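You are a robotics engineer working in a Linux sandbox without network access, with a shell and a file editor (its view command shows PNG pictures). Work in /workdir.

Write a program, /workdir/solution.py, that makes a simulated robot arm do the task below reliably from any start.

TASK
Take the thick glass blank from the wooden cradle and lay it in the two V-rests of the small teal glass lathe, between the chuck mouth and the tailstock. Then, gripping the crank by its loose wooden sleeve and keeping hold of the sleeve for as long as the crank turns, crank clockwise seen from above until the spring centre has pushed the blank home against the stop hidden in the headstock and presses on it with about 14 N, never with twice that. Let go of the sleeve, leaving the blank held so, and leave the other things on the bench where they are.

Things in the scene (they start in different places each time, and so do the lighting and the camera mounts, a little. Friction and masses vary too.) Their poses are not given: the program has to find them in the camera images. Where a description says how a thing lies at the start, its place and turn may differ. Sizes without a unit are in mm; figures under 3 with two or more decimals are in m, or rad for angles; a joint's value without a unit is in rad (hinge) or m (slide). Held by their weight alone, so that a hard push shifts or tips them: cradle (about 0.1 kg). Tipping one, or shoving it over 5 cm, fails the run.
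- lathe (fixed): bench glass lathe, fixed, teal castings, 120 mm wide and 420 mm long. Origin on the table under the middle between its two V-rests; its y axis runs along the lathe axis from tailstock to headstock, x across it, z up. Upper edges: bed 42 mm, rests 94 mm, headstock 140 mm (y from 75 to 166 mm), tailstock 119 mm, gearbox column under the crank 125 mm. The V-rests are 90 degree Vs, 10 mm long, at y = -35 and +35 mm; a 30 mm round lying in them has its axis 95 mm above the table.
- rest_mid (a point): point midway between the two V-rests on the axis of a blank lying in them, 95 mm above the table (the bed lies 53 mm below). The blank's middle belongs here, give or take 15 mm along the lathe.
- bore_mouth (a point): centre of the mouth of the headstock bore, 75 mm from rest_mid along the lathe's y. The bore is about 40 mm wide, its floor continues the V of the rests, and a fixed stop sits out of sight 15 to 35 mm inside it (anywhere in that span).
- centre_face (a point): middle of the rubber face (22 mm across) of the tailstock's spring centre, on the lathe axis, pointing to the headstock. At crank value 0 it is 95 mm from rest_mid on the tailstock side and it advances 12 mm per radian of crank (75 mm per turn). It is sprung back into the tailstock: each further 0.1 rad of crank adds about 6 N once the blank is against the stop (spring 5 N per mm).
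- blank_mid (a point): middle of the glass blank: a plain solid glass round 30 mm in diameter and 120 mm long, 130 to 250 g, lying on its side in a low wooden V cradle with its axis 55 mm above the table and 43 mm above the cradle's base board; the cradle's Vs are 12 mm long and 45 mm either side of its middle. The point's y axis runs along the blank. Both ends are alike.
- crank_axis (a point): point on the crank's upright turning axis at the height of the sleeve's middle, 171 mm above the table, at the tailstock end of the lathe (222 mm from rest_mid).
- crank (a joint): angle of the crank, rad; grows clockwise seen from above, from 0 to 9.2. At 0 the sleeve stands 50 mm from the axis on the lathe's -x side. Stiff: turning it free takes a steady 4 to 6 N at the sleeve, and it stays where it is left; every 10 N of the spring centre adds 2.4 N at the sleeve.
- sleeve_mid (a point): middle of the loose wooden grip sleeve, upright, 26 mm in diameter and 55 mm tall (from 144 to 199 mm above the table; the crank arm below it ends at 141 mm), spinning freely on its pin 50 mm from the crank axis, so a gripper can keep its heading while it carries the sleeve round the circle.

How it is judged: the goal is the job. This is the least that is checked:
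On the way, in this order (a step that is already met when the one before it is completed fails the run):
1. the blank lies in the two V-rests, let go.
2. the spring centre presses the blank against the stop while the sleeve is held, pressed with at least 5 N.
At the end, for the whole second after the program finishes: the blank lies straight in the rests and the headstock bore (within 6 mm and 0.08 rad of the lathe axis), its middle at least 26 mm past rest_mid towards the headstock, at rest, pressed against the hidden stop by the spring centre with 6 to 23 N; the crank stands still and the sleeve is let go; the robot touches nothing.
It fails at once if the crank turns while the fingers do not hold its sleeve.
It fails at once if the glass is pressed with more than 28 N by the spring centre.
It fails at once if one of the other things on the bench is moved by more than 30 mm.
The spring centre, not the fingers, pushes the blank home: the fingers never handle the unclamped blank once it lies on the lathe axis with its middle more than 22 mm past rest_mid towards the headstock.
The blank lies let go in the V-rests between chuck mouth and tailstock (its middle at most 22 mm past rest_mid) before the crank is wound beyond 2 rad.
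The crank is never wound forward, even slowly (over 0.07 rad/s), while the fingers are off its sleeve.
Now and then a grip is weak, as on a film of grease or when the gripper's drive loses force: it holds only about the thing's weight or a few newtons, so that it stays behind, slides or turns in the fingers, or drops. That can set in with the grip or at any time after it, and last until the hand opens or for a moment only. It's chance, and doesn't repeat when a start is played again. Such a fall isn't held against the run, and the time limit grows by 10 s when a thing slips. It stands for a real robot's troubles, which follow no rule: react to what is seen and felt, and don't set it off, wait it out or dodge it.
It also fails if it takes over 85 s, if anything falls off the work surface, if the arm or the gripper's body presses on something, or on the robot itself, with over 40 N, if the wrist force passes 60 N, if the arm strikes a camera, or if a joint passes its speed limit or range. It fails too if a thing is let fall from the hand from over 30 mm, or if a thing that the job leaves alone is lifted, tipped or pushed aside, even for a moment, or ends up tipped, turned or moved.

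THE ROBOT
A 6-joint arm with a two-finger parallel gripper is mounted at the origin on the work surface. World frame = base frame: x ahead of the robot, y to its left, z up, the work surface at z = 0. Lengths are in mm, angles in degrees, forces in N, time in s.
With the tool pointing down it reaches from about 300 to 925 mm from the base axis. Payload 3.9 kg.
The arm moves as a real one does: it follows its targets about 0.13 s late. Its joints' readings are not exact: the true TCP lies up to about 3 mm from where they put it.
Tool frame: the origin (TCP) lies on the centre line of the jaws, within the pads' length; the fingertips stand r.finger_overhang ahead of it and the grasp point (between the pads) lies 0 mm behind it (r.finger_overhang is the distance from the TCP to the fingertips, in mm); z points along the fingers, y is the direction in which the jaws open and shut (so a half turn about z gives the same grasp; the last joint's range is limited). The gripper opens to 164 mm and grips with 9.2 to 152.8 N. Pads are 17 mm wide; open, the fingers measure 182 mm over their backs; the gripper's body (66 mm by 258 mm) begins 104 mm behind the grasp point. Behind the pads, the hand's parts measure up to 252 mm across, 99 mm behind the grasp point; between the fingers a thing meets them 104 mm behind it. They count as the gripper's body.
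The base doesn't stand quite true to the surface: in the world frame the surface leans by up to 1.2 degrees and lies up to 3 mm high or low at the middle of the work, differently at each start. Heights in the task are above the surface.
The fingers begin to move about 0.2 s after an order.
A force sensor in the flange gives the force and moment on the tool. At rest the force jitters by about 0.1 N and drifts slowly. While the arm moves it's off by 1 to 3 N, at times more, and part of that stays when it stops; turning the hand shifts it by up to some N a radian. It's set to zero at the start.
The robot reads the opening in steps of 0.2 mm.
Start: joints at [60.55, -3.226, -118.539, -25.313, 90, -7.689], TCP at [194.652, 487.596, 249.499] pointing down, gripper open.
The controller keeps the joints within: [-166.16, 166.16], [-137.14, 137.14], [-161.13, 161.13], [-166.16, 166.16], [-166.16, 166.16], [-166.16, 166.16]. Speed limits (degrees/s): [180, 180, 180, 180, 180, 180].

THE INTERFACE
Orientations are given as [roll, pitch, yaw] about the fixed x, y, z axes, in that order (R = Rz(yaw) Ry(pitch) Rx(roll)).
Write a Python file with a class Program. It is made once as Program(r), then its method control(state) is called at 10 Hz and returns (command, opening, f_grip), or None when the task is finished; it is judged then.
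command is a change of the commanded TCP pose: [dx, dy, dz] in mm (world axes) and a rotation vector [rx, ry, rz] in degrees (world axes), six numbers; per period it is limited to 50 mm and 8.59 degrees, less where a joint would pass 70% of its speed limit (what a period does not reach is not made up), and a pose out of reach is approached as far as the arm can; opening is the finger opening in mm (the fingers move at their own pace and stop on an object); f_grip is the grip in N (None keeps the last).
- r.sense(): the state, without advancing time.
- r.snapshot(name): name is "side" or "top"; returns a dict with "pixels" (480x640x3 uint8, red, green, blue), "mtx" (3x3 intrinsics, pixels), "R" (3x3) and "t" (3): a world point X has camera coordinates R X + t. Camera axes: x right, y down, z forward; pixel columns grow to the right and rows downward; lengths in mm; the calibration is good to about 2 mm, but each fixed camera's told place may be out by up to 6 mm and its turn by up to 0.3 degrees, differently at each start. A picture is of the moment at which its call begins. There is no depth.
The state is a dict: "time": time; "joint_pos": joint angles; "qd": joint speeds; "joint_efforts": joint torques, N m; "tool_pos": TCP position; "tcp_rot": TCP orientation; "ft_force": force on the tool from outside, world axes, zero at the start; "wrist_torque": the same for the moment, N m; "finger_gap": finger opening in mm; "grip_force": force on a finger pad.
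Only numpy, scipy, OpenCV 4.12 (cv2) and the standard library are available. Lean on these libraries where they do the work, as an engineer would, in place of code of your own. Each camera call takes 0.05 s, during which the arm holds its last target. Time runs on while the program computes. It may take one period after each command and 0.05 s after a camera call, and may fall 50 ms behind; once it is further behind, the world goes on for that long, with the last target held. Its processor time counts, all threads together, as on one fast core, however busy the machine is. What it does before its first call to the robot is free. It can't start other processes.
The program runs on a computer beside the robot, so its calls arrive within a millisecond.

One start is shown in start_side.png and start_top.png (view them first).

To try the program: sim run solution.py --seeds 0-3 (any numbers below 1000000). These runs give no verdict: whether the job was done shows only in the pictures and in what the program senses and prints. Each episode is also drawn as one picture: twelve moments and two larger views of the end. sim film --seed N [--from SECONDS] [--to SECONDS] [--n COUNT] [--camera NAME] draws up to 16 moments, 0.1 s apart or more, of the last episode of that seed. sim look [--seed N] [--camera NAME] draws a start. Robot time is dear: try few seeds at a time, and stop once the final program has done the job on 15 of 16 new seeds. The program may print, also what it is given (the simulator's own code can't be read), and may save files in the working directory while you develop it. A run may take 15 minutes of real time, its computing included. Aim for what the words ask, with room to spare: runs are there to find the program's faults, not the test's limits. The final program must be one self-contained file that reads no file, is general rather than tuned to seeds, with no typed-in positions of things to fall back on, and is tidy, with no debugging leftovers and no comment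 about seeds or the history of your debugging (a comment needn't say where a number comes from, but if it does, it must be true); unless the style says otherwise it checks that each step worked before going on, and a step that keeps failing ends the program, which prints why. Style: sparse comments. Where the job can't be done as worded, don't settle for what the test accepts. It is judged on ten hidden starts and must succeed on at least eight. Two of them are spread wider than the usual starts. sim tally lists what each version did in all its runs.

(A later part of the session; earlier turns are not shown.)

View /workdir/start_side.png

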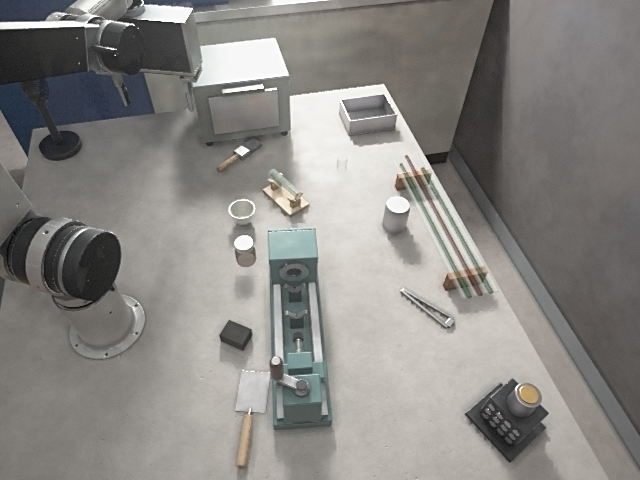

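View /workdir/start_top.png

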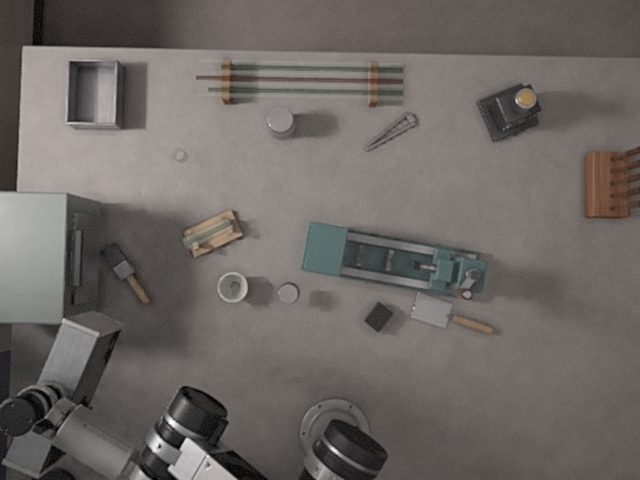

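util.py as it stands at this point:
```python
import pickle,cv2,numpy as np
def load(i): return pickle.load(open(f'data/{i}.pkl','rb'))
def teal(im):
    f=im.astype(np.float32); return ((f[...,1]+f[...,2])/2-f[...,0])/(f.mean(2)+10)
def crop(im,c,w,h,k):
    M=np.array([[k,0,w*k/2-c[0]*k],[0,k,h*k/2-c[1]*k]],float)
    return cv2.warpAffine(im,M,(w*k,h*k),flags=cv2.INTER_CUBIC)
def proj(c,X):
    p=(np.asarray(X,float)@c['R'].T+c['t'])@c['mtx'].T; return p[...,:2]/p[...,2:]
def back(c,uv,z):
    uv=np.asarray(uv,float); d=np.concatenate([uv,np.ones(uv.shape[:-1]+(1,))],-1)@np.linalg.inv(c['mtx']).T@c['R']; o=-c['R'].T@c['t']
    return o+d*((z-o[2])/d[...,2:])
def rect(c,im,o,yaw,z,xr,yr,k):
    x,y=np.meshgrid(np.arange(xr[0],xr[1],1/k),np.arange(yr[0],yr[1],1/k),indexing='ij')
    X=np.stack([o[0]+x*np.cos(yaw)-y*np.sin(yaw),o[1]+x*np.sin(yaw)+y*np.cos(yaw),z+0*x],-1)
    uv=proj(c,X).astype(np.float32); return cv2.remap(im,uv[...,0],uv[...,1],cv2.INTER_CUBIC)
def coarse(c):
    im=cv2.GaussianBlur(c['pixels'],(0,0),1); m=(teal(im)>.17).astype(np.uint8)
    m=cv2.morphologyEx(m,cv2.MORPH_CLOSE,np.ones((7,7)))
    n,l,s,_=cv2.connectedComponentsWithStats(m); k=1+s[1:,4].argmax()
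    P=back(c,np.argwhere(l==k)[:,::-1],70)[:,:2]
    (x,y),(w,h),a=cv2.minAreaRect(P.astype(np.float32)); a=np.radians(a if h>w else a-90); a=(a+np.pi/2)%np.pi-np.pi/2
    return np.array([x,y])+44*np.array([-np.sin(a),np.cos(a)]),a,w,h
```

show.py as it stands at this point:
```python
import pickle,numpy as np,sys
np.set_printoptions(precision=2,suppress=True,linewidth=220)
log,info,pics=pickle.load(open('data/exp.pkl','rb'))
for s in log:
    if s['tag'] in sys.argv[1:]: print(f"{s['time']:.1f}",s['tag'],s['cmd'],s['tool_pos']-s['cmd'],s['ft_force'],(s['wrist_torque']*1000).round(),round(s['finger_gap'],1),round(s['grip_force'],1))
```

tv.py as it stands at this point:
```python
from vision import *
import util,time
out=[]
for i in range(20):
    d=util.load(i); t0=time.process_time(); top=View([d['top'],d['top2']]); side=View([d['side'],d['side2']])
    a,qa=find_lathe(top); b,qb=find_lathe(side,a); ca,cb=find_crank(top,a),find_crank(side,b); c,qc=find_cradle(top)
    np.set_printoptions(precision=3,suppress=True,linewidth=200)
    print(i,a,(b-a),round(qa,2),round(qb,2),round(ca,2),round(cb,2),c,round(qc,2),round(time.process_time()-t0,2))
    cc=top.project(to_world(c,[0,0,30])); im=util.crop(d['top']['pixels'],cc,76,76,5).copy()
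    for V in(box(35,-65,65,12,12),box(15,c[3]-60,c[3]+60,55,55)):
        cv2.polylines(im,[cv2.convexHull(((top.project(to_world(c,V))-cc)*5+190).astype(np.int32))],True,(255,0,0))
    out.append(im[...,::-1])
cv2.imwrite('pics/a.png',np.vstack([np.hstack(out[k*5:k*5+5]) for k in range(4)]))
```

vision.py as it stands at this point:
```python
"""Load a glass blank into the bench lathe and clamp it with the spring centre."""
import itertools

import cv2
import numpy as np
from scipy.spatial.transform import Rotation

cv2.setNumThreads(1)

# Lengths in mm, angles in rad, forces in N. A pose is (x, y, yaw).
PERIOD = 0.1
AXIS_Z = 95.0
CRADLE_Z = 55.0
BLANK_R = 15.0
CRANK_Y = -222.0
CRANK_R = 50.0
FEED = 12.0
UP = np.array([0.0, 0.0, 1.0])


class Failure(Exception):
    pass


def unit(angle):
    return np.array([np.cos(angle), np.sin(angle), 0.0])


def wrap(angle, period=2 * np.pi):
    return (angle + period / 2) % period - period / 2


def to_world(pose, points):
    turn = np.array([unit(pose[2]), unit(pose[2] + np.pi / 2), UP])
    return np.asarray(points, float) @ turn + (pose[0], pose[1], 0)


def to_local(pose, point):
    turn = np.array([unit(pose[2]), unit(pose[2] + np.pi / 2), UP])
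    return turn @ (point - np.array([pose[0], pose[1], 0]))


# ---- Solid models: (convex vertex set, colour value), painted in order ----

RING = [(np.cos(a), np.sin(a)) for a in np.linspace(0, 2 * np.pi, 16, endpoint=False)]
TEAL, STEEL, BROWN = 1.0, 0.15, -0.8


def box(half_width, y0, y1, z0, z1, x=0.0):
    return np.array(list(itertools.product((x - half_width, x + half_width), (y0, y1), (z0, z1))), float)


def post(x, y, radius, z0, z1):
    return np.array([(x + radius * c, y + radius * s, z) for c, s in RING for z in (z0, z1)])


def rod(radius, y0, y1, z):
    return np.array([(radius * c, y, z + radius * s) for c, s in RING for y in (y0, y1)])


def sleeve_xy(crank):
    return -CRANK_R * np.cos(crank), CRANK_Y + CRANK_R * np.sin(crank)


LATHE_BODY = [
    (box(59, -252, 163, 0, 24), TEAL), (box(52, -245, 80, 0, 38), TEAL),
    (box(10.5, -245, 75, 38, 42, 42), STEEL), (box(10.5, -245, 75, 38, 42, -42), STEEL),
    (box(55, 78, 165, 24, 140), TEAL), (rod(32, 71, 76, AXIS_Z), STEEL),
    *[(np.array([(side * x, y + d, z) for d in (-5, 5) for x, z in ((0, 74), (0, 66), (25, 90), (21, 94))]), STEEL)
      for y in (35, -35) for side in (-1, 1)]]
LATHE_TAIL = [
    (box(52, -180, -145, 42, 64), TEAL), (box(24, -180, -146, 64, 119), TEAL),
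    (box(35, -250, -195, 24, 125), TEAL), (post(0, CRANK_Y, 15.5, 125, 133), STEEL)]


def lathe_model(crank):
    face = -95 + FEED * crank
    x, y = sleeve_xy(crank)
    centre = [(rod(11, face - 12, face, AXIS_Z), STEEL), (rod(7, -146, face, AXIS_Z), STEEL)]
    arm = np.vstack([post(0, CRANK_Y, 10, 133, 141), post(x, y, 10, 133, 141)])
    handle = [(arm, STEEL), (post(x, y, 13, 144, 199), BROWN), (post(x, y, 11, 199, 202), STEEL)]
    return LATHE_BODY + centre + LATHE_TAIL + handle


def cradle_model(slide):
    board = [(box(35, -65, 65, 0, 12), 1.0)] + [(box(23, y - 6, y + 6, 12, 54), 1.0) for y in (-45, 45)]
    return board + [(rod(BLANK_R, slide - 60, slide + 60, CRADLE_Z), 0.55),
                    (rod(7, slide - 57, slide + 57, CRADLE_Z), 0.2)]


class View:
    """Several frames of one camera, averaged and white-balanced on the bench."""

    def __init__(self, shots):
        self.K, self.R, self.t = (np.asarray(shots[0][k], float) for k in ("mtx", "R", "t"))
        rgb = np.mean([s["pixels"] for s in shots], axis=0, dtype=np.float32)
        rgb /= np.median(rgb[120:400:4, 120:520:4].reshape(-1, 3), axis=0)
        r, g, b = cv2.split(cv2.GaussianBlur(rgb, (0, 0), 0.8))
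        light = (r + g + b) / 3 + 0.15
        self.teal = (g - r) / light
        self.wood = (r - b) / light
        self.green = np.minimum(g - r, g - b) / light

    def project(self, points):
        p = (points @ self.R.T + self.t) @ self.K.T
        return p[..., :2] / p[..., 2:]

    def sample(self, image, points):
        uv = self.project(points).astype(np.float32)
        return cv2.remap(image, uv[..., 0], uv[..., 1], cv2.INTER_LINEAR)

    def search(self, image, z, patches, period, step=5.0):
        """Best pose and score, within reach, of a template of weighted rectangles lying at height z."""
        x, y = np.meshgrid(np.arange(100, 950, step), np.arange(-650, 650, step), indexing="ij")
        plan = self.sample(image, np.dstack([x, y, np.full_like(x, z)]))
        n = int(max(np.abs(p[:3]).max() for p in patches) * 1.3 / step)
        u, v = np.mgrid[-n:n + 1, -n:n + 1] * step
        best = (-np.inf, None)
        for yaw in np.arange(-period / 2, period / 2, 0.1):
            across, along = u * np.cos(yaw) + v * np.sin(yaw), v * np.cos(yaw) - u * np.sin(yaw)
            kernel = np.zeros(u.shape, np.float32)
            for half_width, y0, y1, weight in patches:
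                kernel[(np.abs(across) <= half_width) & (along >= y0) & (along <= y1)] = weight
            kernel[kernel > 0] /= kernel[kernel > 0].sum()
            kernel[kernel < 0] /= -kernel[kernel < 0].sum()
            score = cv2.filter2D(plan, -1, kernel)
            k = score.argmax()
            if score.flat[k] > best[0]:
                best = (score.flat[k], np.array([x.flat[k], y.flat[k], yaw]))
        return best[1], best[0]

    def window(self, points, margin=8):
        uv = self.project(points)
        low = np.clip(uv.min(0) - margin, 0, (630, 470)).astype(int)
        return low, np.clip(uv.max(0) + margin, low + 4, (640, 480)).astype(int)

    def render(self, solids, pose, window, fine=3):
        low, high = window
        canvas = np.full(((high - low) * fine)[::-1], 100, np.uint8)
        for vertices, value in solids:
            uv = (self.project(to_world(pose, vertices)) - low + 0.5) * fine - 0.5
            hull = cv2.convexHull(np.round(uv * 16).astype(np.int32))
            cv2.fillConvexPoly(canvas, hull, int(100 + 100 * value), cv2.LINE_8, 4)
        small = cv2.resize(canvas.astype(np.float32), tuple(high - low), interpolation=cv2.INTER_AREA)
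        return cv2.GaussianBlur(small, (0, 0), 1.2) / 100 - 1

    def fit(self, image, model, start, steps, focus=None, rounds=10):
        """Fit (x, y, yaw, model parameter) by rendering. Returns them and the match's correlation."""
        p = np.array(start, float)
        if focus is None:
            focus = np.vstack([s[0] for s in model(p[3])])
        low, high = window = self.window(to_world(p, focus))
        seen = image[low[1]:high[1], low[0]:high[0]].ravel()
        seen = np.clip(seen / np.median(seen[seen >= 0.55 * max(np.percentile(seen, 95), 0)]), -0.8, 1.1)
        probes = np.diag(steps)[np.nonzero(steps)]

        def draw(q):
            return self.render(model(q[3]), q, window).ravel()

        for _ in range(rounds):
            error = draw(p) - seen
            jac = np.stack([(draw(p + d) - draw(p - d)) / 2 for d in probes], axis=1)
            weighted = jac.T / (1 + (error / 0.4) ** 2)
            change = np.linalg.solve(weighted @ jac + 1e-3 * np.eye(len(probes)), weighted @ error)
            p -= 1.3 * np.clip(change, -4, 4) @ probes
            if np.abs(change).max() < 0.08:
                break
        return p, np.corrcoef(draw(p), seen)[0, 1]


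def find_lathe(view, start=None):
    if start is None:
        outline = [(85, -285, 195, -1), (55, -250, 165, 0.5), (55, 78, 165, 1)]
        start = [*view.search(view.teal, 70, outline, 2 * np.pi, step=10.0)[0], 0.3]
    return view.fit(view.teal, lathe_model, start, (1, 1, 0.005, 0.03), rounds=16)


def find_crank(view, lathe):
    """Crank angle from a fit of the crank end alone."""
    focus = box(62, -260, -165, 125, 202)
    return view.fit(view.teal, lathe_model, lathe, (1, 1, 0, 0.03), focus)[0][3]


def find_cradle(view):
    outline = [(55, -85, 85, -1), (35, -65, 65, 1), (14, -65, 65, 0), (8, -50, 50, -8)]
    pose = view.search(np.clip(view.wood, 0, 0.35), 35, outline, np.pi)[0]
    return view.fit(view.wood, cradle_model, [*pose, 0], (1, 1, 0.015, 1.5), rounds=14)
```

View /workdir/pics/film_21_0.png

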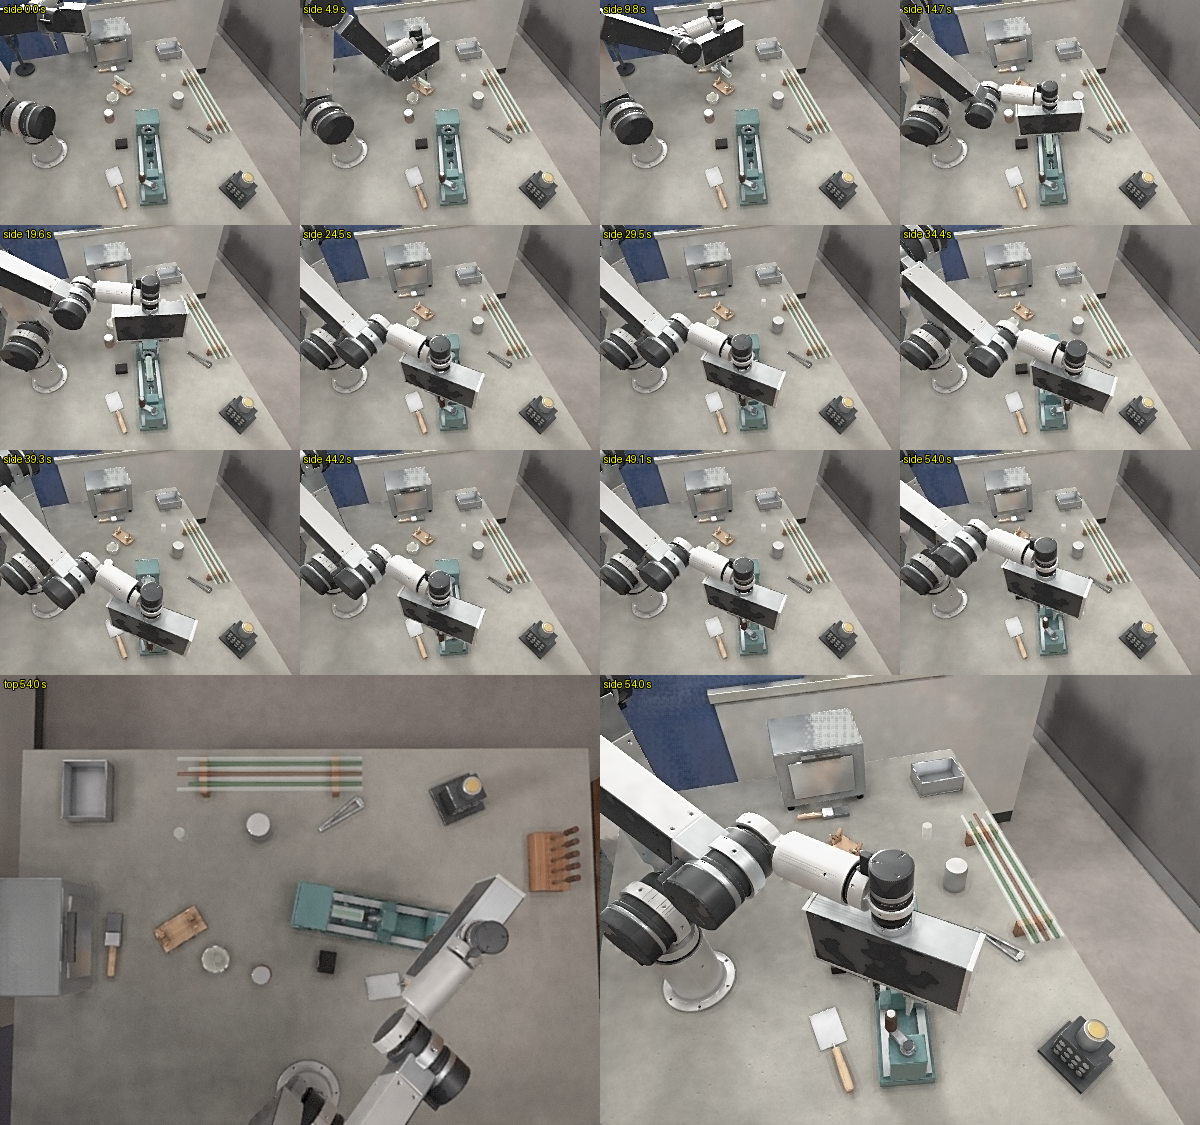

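```bash
cd /workdir; cat >> util.py <<'E'
def plot(series,xr,yr,W=1500,H=420,gx=.5,gy=1,title=''):
    im=np.full((H,W,3),255,np.uint8); X=lambda x:((np.asarray(x)-xr[0])/(xr[1]-xr[0])*W); Y=lambda y:(H-(np.asarray(y)-yr[0])/(yr[1]-yr[0])*H)
    for x in np.arange(np.ceil(xr[0]/gx)*gx,xr[1],gx): cv2.line(im,(int(X(x)),0),(int(X(x)),H),(225,)*3); cv2.putText(im,f'{x:g}',(int(X(x)),H-4),0,.4,(0,0,0))
    for y in np.arange(np.ceil(yr[0]/gy)*gy,yr[1],gy): cv2.line(im,(0,int(Y(y))),(W,int(Y(y))),(225,)*3); cv2.putText(im,f'{y:g}',(0,int(Y(y))),0,.4,(0,0,0))
    for (x,y),c in zip(series,[(0,0,255),(255,0,0),(0,150,0),(0,150,220),(150,0,150),(100,100,100)]): cv2.polylines(im,[np.c_[X(x),Y(y)].clip(-5000,5000).astype(np.int32)],False,c,1,cv2.LINE_AA)
    cv2.putText(im,title,(40,16),0,.5,(0,0,0)); cv2.rectangle(im,(0,0),(W-1,H-1),(0,0,0)); return im
E
cat > an.py <<'E'
from util import *
log,info,pics=pickle.load(open('data/exp.pkl','rb'))
z=[s for s in log if s['tag']=='close2'][:4]; F0=np.mean([s['ft_force'] for s in z],0); M0=np.mean([s['wrist_torque'] for s in z],0)
c=[s for s in log if s['tag'] in('crank','hold')]; P=np.array([s['tool_pos'] for s in c]); F=np.array([s['ft_force'] for s in c])-F0; M=np.array([s['wrist_torque'] for s in c])-M0
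a=np.linalg.lstsq(np.c_[2*P[:,:2],np.ones(len(P))],(P[:,:2]**2).sum(1),rcond=None)[0]; C=a[:2]; d=P[:,:2]-C; r=np.linalg.norm(d,axis=1); print(C,info['C'],r.mean(),r.std())
e=d/r[:,None]; t=np.c_[e[:,1],-e[:,0]]; th=np.unwrap(info['L'][2]-np.arctan2(-d[:,1],-d[:,0])); G=np.c_[-M[:,1],M[:,0]]/.255
print(th[0],info['th'])
A=plot([(th,-(F[:,:2]*t).sum(1)),(th,-(G*t).sum(1))],(0,7.5),(0,12),title='tang F red, M blue')
B=plot([(th,(F[:,:2]*e).sum(1)),(th,(G*e).sum(1)),(th,F[:,2]),(th,(r-50)*10),(th,M[:,2]*100)],(0,7.5),(-12,12),gy=2,title='radial, Fz green, r orange, Mz')
cv2.imwrite('pics/a.png',np.vstack([A,B]))
o=[]
for k,cc in((0,(260,165)),(1,(260,110)),(2,(315,290)),(3,(310,390)),(4,(310,390))): o.append(crop(pics[k]['side']['pixels'],cc,95,130,4)[...,::-1])
cv2.imwrite('pics/b.png',np.hstack(o))
E
python3 an.py
```

View /workdir/pics/a.png

View /workdir/pics/b.png

```text
[ 433.06637511 -349.75672573] [ 433.34383714 -349.29155916  175.        ] 50.0341603756115 0.0702301288445459
0.509584045034835 0.4891782058870001
```

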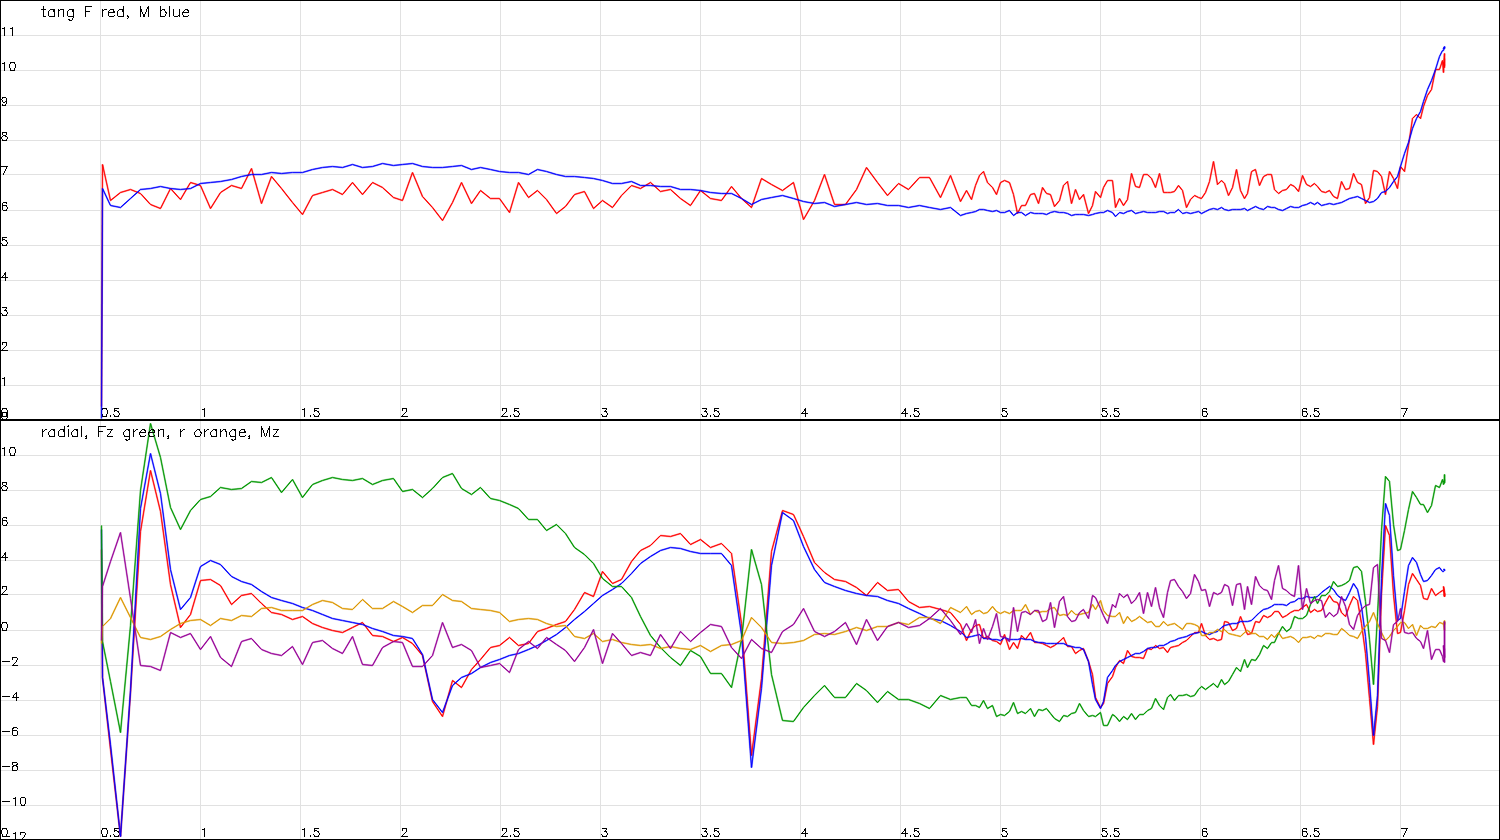

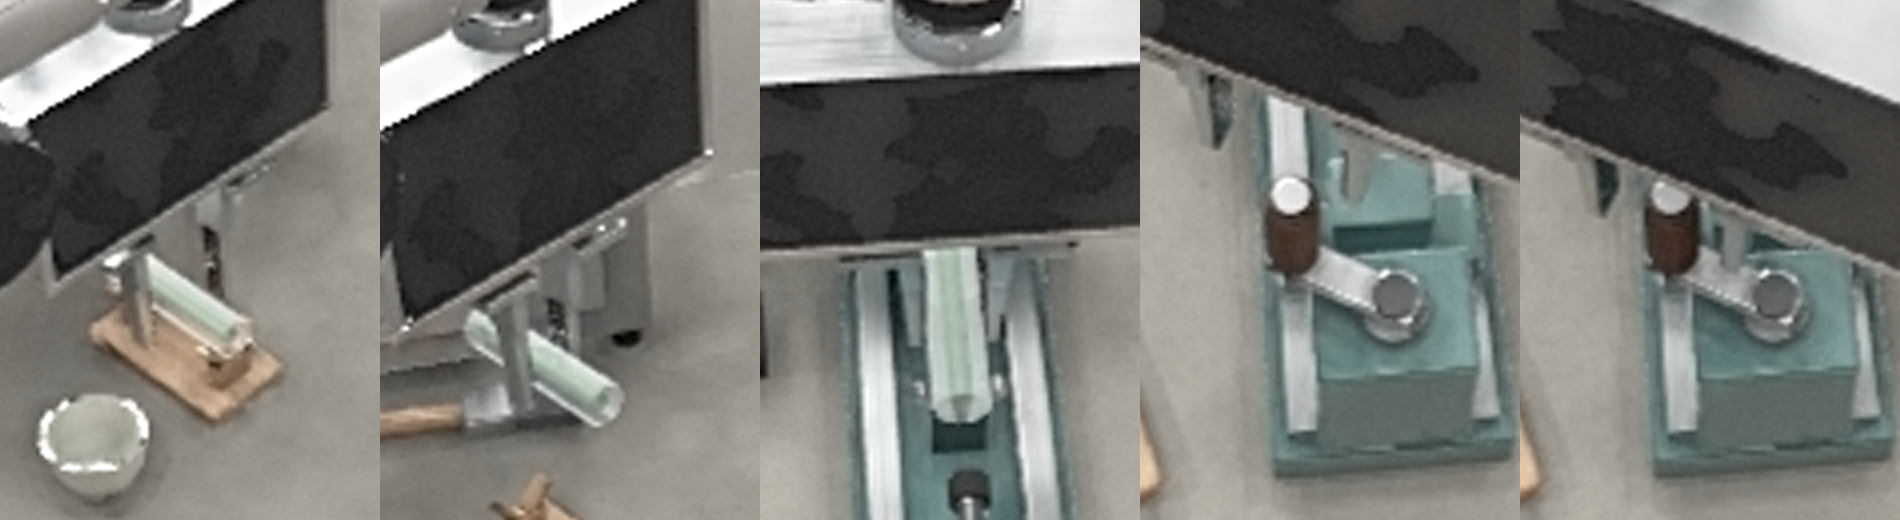

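```bash
cd /workdir; cp data/exp.pkl data/exp0.pkl; python3 - <<'E'
from vision import *
import util,pickle
log,info,pics=pickle.load(open('data/exp0.pkl','rb')); d=util.load(0)
rows=[]
for n,k,cc in(('top',3,(410,250)),('top',6,(410,250)),('side',2,(315,290)),('side',1,(260,130))):
    ref=View([d[n],d[n+'2']]); v=View([pics[k][n]])
    g=lambda a:cv2.cvtColor((a*1500+80).clip(0,255).astype(np.uint8),cv2.COLOR_GRAY2BGR)
    rows.append(np.hstack([util.crop(i,cc,150,100,3) for i in(pics[k][n]['pixels'][...,::-1],g(v.green),g(v.green-ref.green))]))
cv2.imwrite('pics/a.png',np.vstack(rows))
E
```

View /workdir/pics/a.png

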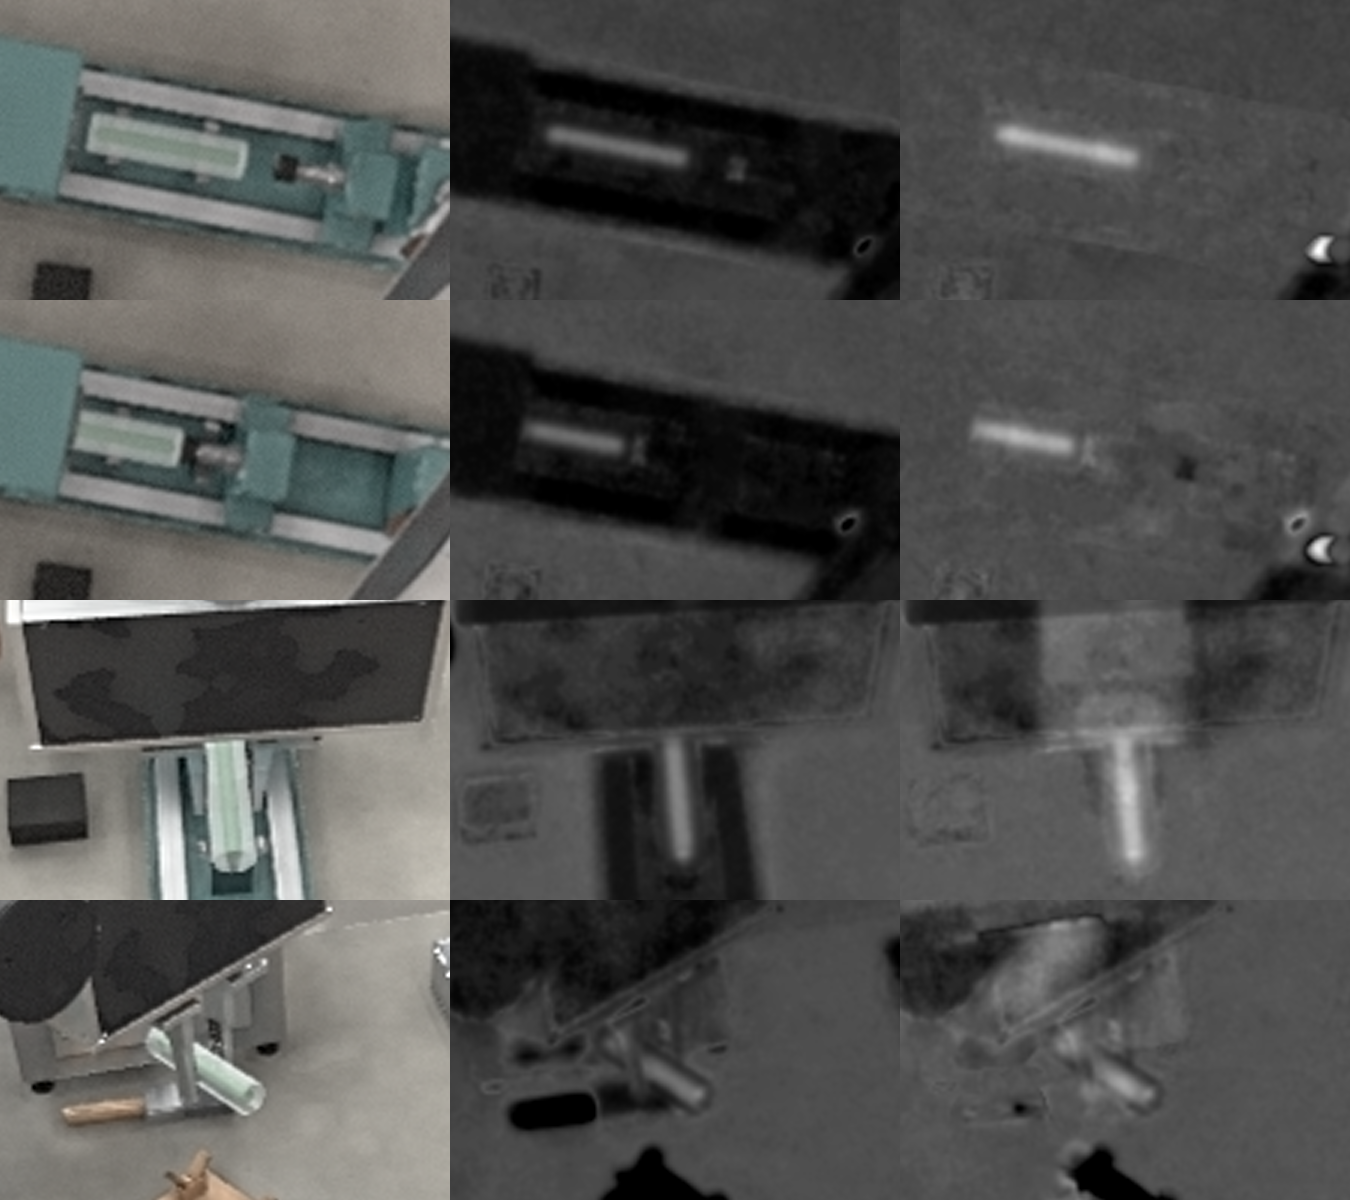

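```bash
cd /workdir; python3 - <<'E'
s=open('vision.py').read()
s=s.replace("from scipy.spatial.transform import Rotation\n","from scipy.optimize import minimize\n")
s=s.replace('''FEED = 12.0
''','''FEED = 12.0
SLEEVE_R = 13.0
SLEEVE_Z = 174.0
SLEEVE_PER_PRESS = 0.24
PRESS = 14.0
TRAVEL_Z = 235.0
FLANGE_LEVER = 0.255  # m from the force sensor to the TCP
LIGHT_GRIP = 9.5
FIRM_GRIP = 45.0
''')
s=s.replace('''class Failure(Exception):
    pass
''','''class Failure(Exception):
    """The job cannot go on."""


class Retry(Exception):
    """A step went wrong in a way that another try may mend."""
''')
a=s.index("LATHE_TAIL = ["); b=s.index("    arm = np.vstack")
s=s[:a]+'''GEARBOX = [(box(35, -250, -195, 24, 125), TEAL), (post(0, CRANK_Y, 15.5, 125, 133), STEEL)]


def lathe_model(crank):
    face = -95 + FEED * crank
    x, y = sleeve_xy(crank)
    tailstock = [(rod(11, face - 12, face, AXIS_Z), STEEL), (rod(7, face - 56, face, AXIS_Z), STEEL),
                 (box(52, face - 90, face - 55, 42, 64), TEAL), (box(24, face - 90, face - 56, 64, 119), TEAL)]
'''+s[b:]
s=s.replace("LATHE_BODY + centre + LATHE_TAIL + handle","LATHE_BODY + tailstock + GEARBOX + handle")
s=s.replace("        self.green = np.minimum(g - r, g - b) / light\n","        self.green = np.clip(np.minimum(g - r, g - b) / light, GREEN_FLOOR, 0.08)\n")
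s=s.replace("TEAL, STEEL, BROWN = 1.0, 0.15, -0.8\n","TEAL, STEEL, BROWN = 1.0, 0.15, -0.8\nGREEN_FLOOR = -0.03\n")
s=s.replace('''    def project(self, points):''','''    def align(self, seen, true):
        """Correct the calibration so that a thing seen at one pose is seen at the other."""
        turn = cv2.Rodrigues(UP * (seen[2] - true[2]))[0]
        self.t = self.t + self.R @ (to_world(seen, (0, 0, 0)) - turn @ to_world(true, (0, 0, 0)))
        self.R = self.R @ turn

    def project(self, points):''')
s=s.replace('''

def find_lathe(view''','''
    def stripe(self, blank):
        """How strongly the blank's green core shows at (x, y, z, yaw, pitch)."""
        axis = unit(blank[3] + np.pi / 2) * np.cos(blank[4]) + UP * np.sin(blank[4])
        across = np.cross(axis, blank[:3] + self.R.T @ self.t)
        across *= 14 / np.linalg.norm(across)
        along = np.linspace(-76, 76, 39)
        line = blank[:3] + along[:, None] * axis
        left, left_core, right_core, right = self.sample(self.green, np.array([line + k * across for k in (-1, -0.2, 0.2, 1)]))
        ridge = (left_core + right_core) / 2 - np.maximum(left, right)
        return float(np.mean(np.where(np.abs(along) < 58, ridge, -np.maximum(ridge, 0))))


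def find_lathe(view''')
s+='''

def refine_blank(views, start, steps):
    """Best blank near start; only the entries with a non-zero step are varied."""
    probes = np.diag(steps)[np.nonzero(steps)]
    n = len(probes)
    result = minimize(lambda q: -sum(v.stripe(start + q @ probes) for v in views), np.zeros(n), method="Nelder-Mead",
                      options={"initial_simplex": np.vstack([np.zeros(n), np.eye(n)]), "xatol": 0.1, "maxfev": 200})
    return start + result.x @ probes, -result.fun


class Scene:
    """Where things are, as both cameras see them."""

    def __init__(self, robot):
        self.robot = robot
        self.first = {}
        top, side = self.look("top"), self.look("side")
        from_top, top_match = find_lathe(top)
        if not top_match > 0.8:
            raise Failure("the lathe was not found")
        from_side, side_match = find_lathe(side, from_top)
        if not side_match > 0.7:
            from_side = from_top
        # The side camera looks along y, so it tells less about y than about x.
        self.lathe = from_top[:3] + (from_side - from_top)[:3] * (0.5, 0.35, 0.5)
        self.seen = {"top": from_top, "side": from_side}
        top.align(from_top, self.lathe)
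        side.align(from_side, self.lathe)
        self.crank = np.mean([find_crank(v, [*self.lathe, from_top[3]]) for v in (top, side)])
        self.cradle, match = find_cradle(top)
        if not match > 0.7:
            raise Failure("the cradle with the blank was not found")
        for name, view in (("top", top), ("side", side)):
            outline = view.project(to_world(self.cradle, box(45, -85, 85, 0, 75))).astype(np.int32)
            self.first[name] = cv2.fillConvexPoly(view.green, cv2.convexHull(outline), GREEN_FLOOR)

    def look(self, name):
        view = View([self.robot.snapshot(name) for _ in range(3)])
        if name in self.first:
            view.align(self.seen[name], self.lathe)
            view.green = view.green - self.first[name]
        return view

    def cradled_blank(self):
        return np.array([*to_world(self.cradle, (0, self.cradle[3], CRADLE_Z)), self.cradle[2], 0])

    def blank_in_rests(self):
        top = self.look("top")
        starts = [np.array([*to_world(self.lathe, (0, y, AXIS_Z)), self.lathe[2], 0]) for y in range(-30, 31, 5)]
        blank, score = refine_blank([top], max(starts, key=top.stripe), (2, 2, 0, 0.03, 0))
        x, y, _ = to_local(self.lathe, blank[:3])
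        return score > 0.008 and abs(x) < 5 and -16 < y < 20 and abs(blank[3] - self.lathe[2]) < 0.08

    def stray_blank(self):
        """Search the whole bench for the blank; returns (x, y, z, yaw, pitch)."""
        top, side = self.look("top"), self.look("side")
        outline = [(22, -75, 75, -1), (11, -62, 62, 0), (5, -55, 55, 1)]
        pose = top.search(top.green, CRADLE_Z, outline, np.pi, step=4.0)[0]
        blank, score = refine_blank([top], np.array([*pose[:2], CRADLE_Z, pose[2], 0]), (3, 3, 0, 0.05, 0))
        if score < 0.006:
            raise Retry("the blank is not to be seen")
        eye = -top.R.T @ top.t

        def at_height(z, pitch=0.0):
            return np.array([*(eye + (blank[:3] - eye) * (z - eye[2]) / (CRADLE_Z - eye[2])), blank[3], pitch])

        x, y, _ = to_local(self.lathe, blank[:3])
        near_lathe = abs(x) < 110 and -305 < y < 220
        near_cradle = np.linalg.norm(blank[:2] - self.cradle[:2]) < 100
        if near_cradle:
            cradle, match = top.fit(top.wood, cradle_model, self.cradle, (1, 1, 0.015, 1.5))
            if match > 0.7 and abs(to_local(cradle, blank[:3])[0]) < 5 and abs(wrap(blank[3] - cradle[2], np.pi)) < 0.12:
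                return at_height(CRADLE_Z)
        options = [at_height(z, p) for z in range(15, 165, 4) for p in np.arange(-0.6, 0.61, 0.15)]
        best, _ = refine_blank([top, side], max(options, key=side.stripe), (2, 2, 4, 0.03, 0.08))
        if side.stripe(best) > 0.006 and (best[2] > 35 or near_lathe or near_cradle):
            return best
        return at_height(BLANK_R)

    def crank_near(self, guess):
        views = [self.look("top"), self.look("side")]
        return np.mean([find_crank(v, [*self.lathe, find_crank(v, [*self.lathe, guess])]) for v in views])
'''
s+='''

class Arm:
    """Tool-down motions and touch. The generators yield once per control period."""

    def __init__(self, state):
        self.update(state)
        self.pos, self.yaw = self.at.copy(), np.radians(state["tcp_rot"][2])
        self.sent = np.array([*self.pos, self.yaw])
        self.opening, self.grip = self.gap, LIGHT_GRIP
        self.held_gap = None
        self.zero, self.bias = np.zeros(6), np.zeros(3)

    def update(self, state):
        self.at = np.array(state["tool_pos"], float)
        self.wrench = np.concatenate([state["ft_force"], state["wrist_torque"]])
        self.gap, self.pad_force = state["finger_gap"], state["grip_force"]
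        self.last_joint = np.radians(state["joint_pos"][5])

    def command(self):
        target = np.array([*self.pos, self.yaw])
        change, self.sent = target - self.sent, target
        return [*change[:3], 0.0, 0.0, np.degrees(change[3])], float(self.opening), float(self.grip)

    def force(self):
        """Force at the TCP. The moment gives its level part with far less noise than the force reading."""
        w = self.wrench - self.zero
        return np.array([-w[4] / FLANGE_LEVER, w[3] / FLANGE_LEVER, w[2]])

    def wait(self, periods=1):
        for _ in range(periods):
            yield
            if self.held_gap is not None and self.gap < self.held_gap:
                self.held_gap = None
                raise Retry("it slipped out of the fingers")

    def average(self, periods):
        readings = []
        for _ in range(periods):
            yield from self.wait()
            readings.append(self.wrench)
        return np.mean(readings, axis=0)

    def tare(self):
        yield from self.wait(3)
        self.zero = yield from self.average(3)
        self.bias = self.at - self.pos

    def halt(self):
        """Take back the part of the target that the arm has not reached."""
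        self.pos = self.at - self.bias

    def heading(self, yaw, point):
        """The nearest half turn of yaw that keeps the last joint well inside its range at point."""
        swing = np.arctan2(point[1], point[0]) - np.arctan2(self.pos[1], self.pos[0])
        turns = wrap(yaw - self.yaw, np.pi) + np.array([0, np.pi, -np.pi])
        return self.yaw + min((t for t in turns if abs(self.last_joint + swing - t) < 2.55), key=abs)

    def move(self, goal, yaw=None, speed=300.0):
        """Smooth move, swinging round the base."""
        def polar(p, turn):
            return np.array([np.hypot(p[0], p[1]), np.arctan2(p[1], p[0]), p[2], turn])

        start = polar(self.pos, self.yaw)
        span = polar(goal, self.yaw if yaw is None else yaw) - start
        length = np.linalg.norm(goal - self.pos)
        duration = max(1.5 * length / speed, np.sqrt(length / 200), 1.3 * abs(span[3]), 1.3 * abs(span[3] - span[1]))
        periods = int(duration / PERIOD) + 1
        before = self.wrench[:3]
        for k in range(1, periods + 1):
            s = k / periods
            radius, azimuth, z, self.yaw = start + span * s * s * (3 - 2 * s)
            self.pos = radius * unit(azimuth) + z * UP
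            yield from self.wait()
            if np.linalg.norm(self.wrench[:3] - before) > 25 and span[2] <= 0:
                self.halt()
                raise Retry("the hand met an obstacle")

    def rise(self):
        yield from self.move(np.array([*self.pos[:2], max(self.pos[2], TRAVEL_Z)]), speed=250)

    def travel(self, point, yaw):
        """Go above point at the travel height."""
        if self.pos[2] < TRAVEL_Z - 1:
            yield from self.rise()
        yield from self.move(np.array([*point[:2], TRAVEL_Z]), self.heading(yaw, point))

    def lower(self, z, speed=200.0):
        yield from self.move(np.array([*self.pos[:2], z]), speed=speed)

    def feel_down(self, z, step, threshold):
        """Descend towards z by step per period. Returns whether something was touched."""
        while self.pos[2] > z:
            self.pos = self.pos - step * UP
            yield from self.wait()
            force = self.force()
            if force[2] > threshold or np.linalg.norm(force) > 2 * threshold:
                self.halt()
                return True
        return False

    def close_on(self, diameter, threshold):
        """Close slowly until one finger touches, centre the hand on the thing, then grip lightly."""
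        jaw = unit(self.yaw + np.pi / 2)
        self.grip = LIGHT_GRIP
        self.opening = min(self.opening, diameter + 23)
        while self.gap > diameter + 1 and self.opening > diameter - 4:
            self.opening -= 1.5
            yield from self.wait()
            push = self.force() @ jaw
            if abs(push) > threshold:
                self.opening = self.gap
                self.pos = self.pos + np.sign(push) * jaw * np.clip((self.gap - diameter) / 2, 0, 14)
                yield from self.wait(2)
                break
        self.opening = diameter - 8
        yield from self.wait(5)
        if not diameter - 6 < self.gap < diameter + 4:
            raise Retry(f"the fingers closed to {self.gap:.1f} mm")

    def grip_firmly(self, play):
        self.grip = FIRM_GRIP
        yield from self.wait(4)
        if self.pad_force < 0.5 * FIRM_GRIP:
            raise Retry("the grip is weak")
        self.held_gap = self.gap - play

    def relax(self, periods):
        """Give way until the held thing no longer loads the hand."""
        for _ in range(periods):
            self.pos = self.pos + np.clip(0.012 * self.force(), -0.4, 0.4)
            yield from self.wait()

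    def release(self, opening):
        self.held_gap, self.opening = None, opening
        for _ in range(20):
            yield
            if self.gap > opening - 3:
                return
        raise Failure("the fingers do not open")


class Program:
    def __init__(self, r):
        self.robot = r
        self.arm = self.job = None

    def control(self, state):
        if self.arm is None:
            self.arm = Arm(state)
            self.job = self.run()
        self.arm.update(state)
        try:
            next(self.job)
        except StopIteration:
            return None
        except Failure as why:
            print(f"Stopped: {why}.")
            return None
        return self.arm.command()

    def run(self):
        self.home = self.arm.pos.copy(), self.arm.yaw
        self.scene = Scene(self.robot)
        self.crank = self.scene.crank
        self.offset = np.zeros(3)  # where the hand finds the lathe, less where the cameras see it
        self.drive_log = []
        yield from self.load_blank()
        yield from self.clamp_blank()

    def on_lathe(self, x, y, z):
        return to_world(self.scene.lathe, (x, y, z)) + self.offset

    def load_blank(self):
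        arm = self.arm
        for attempt in range(5):
            try:
                if attempt == 0:
                    blank = self.scene.cradled_blank()
                else:
                    yield from arm.travel(*self.home)
                    yield from arm.wait(2)
                    if self.scene.blank_in_rests():
                        return
                    blank = self.scene.stray_blank()
                yield from self.pick(blank)
                yield from self.lay()
                yield from self.hover_over_sleeve()
                if self.scene.blank_in_rests():
                    return
                raise Retry("it is not seen lying in the rests")
            except Retry as why:
                print(f"Loading the blank: {why}.")
                yield from arm.release(60)
        raise Failure("the blank could not be laid in the rests")

    def pick(self, blank):
        arm = self.arm
        z = blank[2] - 2
        arm.opening = 60
        yield from arm.travel(blank[:3], blank[3] + np.pi / 2)
        if abs(blank[2] - CRADLE_Z) < 1e-6:
            yield from arm.lower(z)
        else:
            yield from arm.lower(z + 40)
            yield from arm.tare()
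            touched = yield from arm.feel_down(z + 14, 1.5, 3)
            if touched or (yield from arm.feel_down(z - 4, 0.6, 3)):
                yield from arm.lower(arm.pos[2] + 2)
        yield from arm.tare()
        yield from arm.close_on(2 * BLANK_R, 0.35)
        yield from arm.grip_firmly(play=4)

    def lay(self):
        arm = self.arm
        yaw = self.scene.lathe[2]
        across = unit(yaw)
        yield from arm.travel(self.on_lathe(0, -3, AXIS_Z), yaw + np.pi / 2)
        yield from arm.lower(AXIS_Z + 18)
        # A light grip limits the contact force and lets a tilted blank settle level.
        arm.grip = LIGHT_GRIP
        yield from arm.tare()
        if not (yield from arm.feel_down(AXIS_Z - 22, 1.0, 1.8)):
            raise Retry("no rests were felt under it")
        downhill = np.sign(arm.force() @ across)
        for _ in range(25):
            force = arm.force()
            push = force @ across * downhill
            if push < -1 or (force[2] > 8 and push < 0.15 * force[2]):
                break
            arm.pos = arm.pos + 0.45 * downhill * across + UP * np.clip(0.04 * (force[2] - 4) - 0.45, -0.6, 0)
            yield from arm.wait()
        arm.halt()
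        yield from arm.relax(2)
        aside = to_local(self.scene.lathe, arm.at)[0]
        yield from arm.release(56)
        self.offset = across * np.clip(aside, -8, 8)

    def sleeve_direction(self, crank):
        return -unit(self.scene.lathe[2] - crank)

    def hover_over_sleeve(self):
        # The jaws close along the crank arm, where a push by one finger cannot turn the crank.
        self.arm.opening = 56
        point = self.on_lathe(*sleeve_xy(self.crank), SLEEVE_Z)
        yield from self.arm.travel(point, self.scene.lathe[2] - self.crank + np.pi / 2)

    def clamp_blank(self):
        arm = self.arm
        for attempt in range(5):
            try:
                if attempt:
                    yield from arm.travel(self.on_lathe(0, 100, 0), self.scene.lathe[2] + np.pi / 2)
                    yield from arm.wait(2)
                    self.crank = self.scene.crank_near(self.crank)
                yield from self.grip_sleeve()
                press = yield from self.wind()
            except Retry as why:
                print(f"Cranking: {why}.")
                yield from self.leave_sleeve()
                continue
            yield from self.leave_sleeve()
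            # The stop lies 15 to 35 mm inside the bore, so it is met between 5.4 and 7.1 rad.
            if press is None or self.crank < 5.35:
                raise Failure(f"no stop was felt where it should be (crank at {self.crank:.2f} rad)")
            print(f"The blank is home, pressed with about {press:.0f} N (crank at {self.crank:.2f} rad).")
            return
        raise Failure("the sleeve could not be kept hold of")

    def grip_sleeve(self):
        arm = self.arm
        outward = self.sleeve_direction(self.crank)
        forward = np.cross(outward, UP)
        yield from self.hover_over_sleeve()
        yield from arm.lower(SLEEVE_Z, speed=120)
        for attempt in range(3):
            yield from arm.tare()
            start = arm.pos
            yield from arm.close_on(2 * SLEEVE_R, 1.0)
            # The sleeve spins freely, so the moment of a radial push shows where on the pads it sits.
            wrenches = []
            for sign in (1, -1):
                for _ in range(20):
                    push = sign * arm.force() @ outward
                    if push < -5:
                        break
                    arm.pos = arm.pos + sign * outward * (0.2 if push < 5 else 0.4)
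                    yield from arm.wait()
                wrenches.append((yield from arm.average(3)))
            change = wrenches[1] - wrenches[0]
            aside = 1000 * change[5] / max(change[:3] @ outward, 8)
            yield from arm.relax(4)
            self.offset = self.offset + (arm.pos - start) * (1, 1, 0) + aside * forward
            if abs(aside) < 4 or attempt == 2:
                break
            yield from arm.release(46)
            yield from arm.move(arm.pos + np.clip(aside, -12, 12) * forward)
        yield from arm.grip_firmly(play=0.7)

    def wind(self):
        """Carry the sleeve round until the blank is pressed. Returns the press, or None if it never comes."""
        arm = self.arm
        lead, radius, z = self.crank, CRANK_R, arm.pos[2]
        outward = self.sleeve_direction(lead)
        centre = arm.at - CRANK_R * outward
        spread = 4.0 * (np.diag([1.0, 1.0, 0.0]) - np.outer(outward, outward))
        start, rate, recent = self.crank, 0.0, []
        while self.crank < 7.7:
            # Kalman update of the centre of the hand's circle from the measured radius.
            spoke = (arm.at - centre) * (1, 1, 0)
            outward = spoke / np.linalg.norm(spoke)
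            spread += np.diag([0.002, 0.002, 0.0])
            gain = spread @ outward / (outward @ spread @ outward + 0.1)
            centre = centre + gain * (spoke @ outward - CRANK_R)
            spread -= np.outer(gain, outward @ spread)
            self.crank += wrap(self.scene.lathe[2] - np.arctan2(-outward[1], -outward[0]) - self.crank)

            force = arm.force()
            drive = -(force + (arm.wrench - arm.zero)[:3]) / 2 @ np.cross(outward, UP)
            free = [f for angle, f in self.drive_log if 0.33 < self.crank - angle < 0.75]
            baseline = np.median(free) if len(free) > 3 else 6.0
            recent = (recent + [drive])[-3:]
            press = (np.mean(recent) - baseline) / SLEEVE_PER_PRESS
            if press > PRESS - 1:
                return press
            if self.crank > start + 0.05:
                if max(recent[-2:]) < min(0.6 * baseline, 3.2) or arm.pad_force < 0.5 * FIRM_GRIP:
                    raise Retry("the sleeve slides in the fingers")
                self.drive_log.append((self.crank, drive))
            if lead - self.crank > 0.35:
                raise Retry("the hand does not follow the circle")

            wanted = 0.008 if press > 3.5 else 0.022 if self.crank > 5.1 else 0.04
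            rate = min(wanted, rate + 0.008)
            lead += rate
            radius += np.clip(0.018 * force @ outward, -0.5, 0.5)
            z += np.clip(0.008 * force[2], -0.3, 0.3)
            arm.pos = np.array([*(centre - arm.bias + radius * self.sleeve_direction(lead))[:2], z])
            yield from arm.wait()
        return None

    def leave_sleeve(self):
        # Unload the arm first, or it would spring forward against the sleeve as the fingers open.
        arm = self.arm
        arm.held_gap = None
        arm.halt()
        yield from arm.wait(2)
        yield from arm.relax(5)
        yield from arm.release(56)
        yield from arm.rise()
        yield from arm.wait(3)
'''
open('solution.py','w').write(s)
E
cat > dev_tail.py <<'E'

import pickle,zlib,os
_P=Program
class Rec:
    def __init__(s,r): s.r=r; s.shots=[]
    def snapshot(s,n):
        x=s.r.snapshot(n); s.shots.append((n,s.r.sense()['time'],x)); return x
_rb=refine_blank
def refine_blank(v,a,b):
    r=_rb(v,a,b); print('  refine',len(v),r[0].round(2),round(r[1],4)); return r
class Program(_P):
    def __init__(s,r):
        super().__init__(Rec(r)); s.log=[]
    def stack(s):
        g=s.job;o=[]
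        while g is not None and g.gi_frame is not None: o.append(g.gi_frame); g=g.gi_yieldfrom
        return o
    def control(s,st):
        out=super().control(st); fr=s.stack(); tag='/'.join(f.f_code.co_name for f in fr[2:] if f.f_code.co_name!='wait')
        loc={k:float(v) for f in fr for k,v in f.f_locals.items() if k in('press','drive','baseline','aside','lead') and v is not None}
        s.log.append(dict(st,tag=tag,cmd=s.arm.pos.copy(),op=s.arm.opening,f=s.arm.force(),df=(s.arm.wrench-s.arm.zero),crank=getattr(s,'crank',0),loc=loc))
        out=s.meddle(out,st,tag)
        if out is None or len(s.log)%40==0:
            k=zlib.crc32(s.robot.shots[0][2]['t'].tobytes())
            if len(s.log)==40 or (out is None and len(s.log)<40): print('KEY',k)
            sc=getattr(s,'scene',None)
            pickle.dump((s.log,dict(lathe=sc.lathe,seen=sc.seen,crank=sc.crank,cradle=sc.cradle,offset=s.offset),s.robot.shots),open(f'data/r{k}.pkl','wb'))
        return out
    def meddle(s,out,st,tag): return out
E
cat > go.sh <<'E'
#!/bin/bash
cat solution.py dev_tail.py $2 > dev.py; sim run dev.py --seeds $1 > log.txt; grep -v KEY log.txt
python3 - <<'P'
import re,os
t=open('log.txt').read()
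for blk in re.split(r'(?m)^(?=seed \d+:)',t):
    m=re.match(r'seed (\d+):.*?KEY (\d+)',blk,re.S)
    if m: os.rename(f'data/r{m[2]}.pkl',f'data/run{m[1]}.pkl')
P
E
chmod +x go.sh
cat > show.py <<'E'
import pickle,numpy as np,sys
np.set_printoptions(precision=1,suppress=True,linewidth=220)
log,info,pics=pickle.load(open(f'data/run{sys.argv[1]}.pkl','rb'))
if len(sys.argv)==2:
    last=None
    for s in log:
        if s['tag']!=last: print(f"{s['time']:.1f}",s['tag'],s['tool_pos'],round(s['finger_gap'],1),{k:round(v,2) for k,v in s['loc'].items()})
        last=s['tag']
else:
  for s in log:
    if float(sys.argv[2])<=s['time']<=float(sys.argv[3]): print(f"{s['time']:.1f}",s['tag'][-22:],s['tool_pos'],s['cmd']-s['tool_pos'],s['f'],round(s['df'][5]*1000),round(s['op'],1),round(s['finger_gap'],1),round(s['grip_force'],1),{k:round(v,2) for k,v in s['loc'].items()} or '')
E
./go.sh 1-2; python3 show.py 1
```

```text
seed 1: ran (50.6 s, 0.35 s of it while the program computed)
  peaks (forces smoothed over 0.04 s; joint_speed as a share of its limit): {'wrist_N': 22.29, 'joint_speed': 0.33}
  printed:
      refine 1 [5.8394e+02 1.2753e+02 9.5000e+01 1.8000e-01 0.0000e+00] 0.0292
    The blank is home, pressed with about 13 N (crank at 6.35 rad).
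seed 2: ran (49.13 s, 0.28 s of it while the program computed)
  peaks (forces smoothed over 0.04 s; joint_speed as a share of its limit): {'wrist_N': 18.75, 'joint_speed': 0.28}
  printed:
      refine 1 [ 4.9896e+02 -9.6190e+01  9.5000e+01 -1.5000e-01  0.0000e+00] 0.0235
    The blank is home, pressed with about 13 N (crank at 6.87 rad).
seed 1 drawn, picture: /workdir/pics/film_23_1.png
seed 2 drawn, picture: /workdir/pics/film_23_2.png
2 run
0.0 pick/travel/move [194.4 487.2 249. ] 164.1 {}
2.5 pick/lower/move [434.3 250.3 235.9] 59.9 {}
3.9 pick/tare [436.7 244.6  58.8] 59.9 {}
4.2 pick/tare/average [437.1 244.6  53.8] 59.9 {}
4.5 pick/close_on [437.  244.5  53.6] 59.9 {}
6.8 pick/grip_firmly [437.8 244.6  53.3] 29.7 {}
7.2 lay/travel/rise/move [437.9 244.7  53.4] 29.1 {}
8.2 lay/travel/move [438.4 244.8 226.9] 29.1 {}
9.2 lay/lower/move [576.3 136.4 235.3] 29.1 {}
10.2 lay/tare [583.5 128.8 120.1] 29.1 {}
10.6 lay/tare/average [583.8 128.6 113.9] 29.7 {}
10.8 lay/feel_down [583.6 128.5 113.6] 29.7 {}
13.1 lay [584.  128.6  93.2] 29.7 {}
13.7 lay/relax [586.  128.8  91. ] 29.7 {}
13.8 lay/release [586.  128.8  90.7] 29.7 {'aside': 2.76}
14.3 hover_over_sleeve/travel/rise/move [585.4 128.7  90.5] 55.6 {}
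15.2 hover_over_sleeve/travel/move [585.8 128.8 225.8] 56.0 {}
16.4 grip_sleeve/hover_over_sleeve/travel/move [577.5 -77.  235.6] 56.0 {}
16.6 grip_sleeve/lower/move [575.3 -86.  235.5] 56.0 {}
17.4 grip_sleeve/tare [575.  -86.2 179.2] 56.0 {}
17.7 grip_sleeve/tare/average [575.3 -86.3 174.8] 56.0 {}
18.0 grip_sleeve/close_on [575.3 -86.2 174.6] 56.0 {}
20.3 grip_sleeve/average [576.8 -85.7 174.2] 25.4 {}
20.6 grip_sleeve [576.7 -85.7 174.2] 25.4 {}
21.2 grip_sleeve/average [577.4 -85.9 174. ] 24.7 {}
21.5 grip_sleeve/relax [577.5 -85.8 174. ] 24.7 {'aside': -5.45}
21.9 grip_sleeve/release [577.4 -85.8 174. ] 24.7 {'aside': -5.45}
22.3 grip_sleeve/move [577.3 -86.3 174. ] 44.3 {'aside': -5.45}
22.5 grip_sleeve/tare [577.6 -88.1 174.6] 46.0 {'aside': -5.45}
22.8 grip_sleeve/tare/average [577.8 -91.5 175.4] 46.0 {'aside': -5.45}
23.1 grip_sleeve/close_on [577.8 -91.5 175.1] 46.0 {'aside': -5.45}
25.1 grip_sleeve [577.4 -91.5 174.7] 24.7 {'aside': -5.45}
25.6 grip_sleeve/average [577.1 -91.5 174.9] 24.7 {'aside': -5.45}
25.9 grip_sleeve [577.1 -91.4 174.9] 24.7 {'aside': -5.45}
26.5 grip_sleeve/average [577.4 -91.5 174.8] 24.7 {'aside': -5.45}
26.8 grip_sleeve/relax [577.5 -91.5 174.7] 24.7 {'aside': 0.06}
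27.2 grip_sleeve/grip_firmly [577.4 -91.5 174.7] 24.7 {'aside': 0.06}
27.6 wind [577.4 -91.5 174.7] 24.3 {'lead': 0.19, 'drive': -2.68, 'baseline': 6.0, 'press': -36.18}
47.2 leave_sleeve [577.6 -98.9 174.8] 24.3 {'press': 13.21}
47.4 leave_sleeve/relax [577.6 -98.8 174.8] 24.3 {'press': 13.21}
47.9 leave_sleeve/release [577.7 -98.9 174.8] 24.3 {'press': 13.21}
48.4 leave_sleeve/rise/move [577.6 -98.5 174.4] 54.9 {'press': 13.21}
49.0 leave_sleeve [578.2 -99.  227.3] 56.0 {'press': 13.21}
49.3  [577.6 -98.9 235. ] 56.0 {}
```

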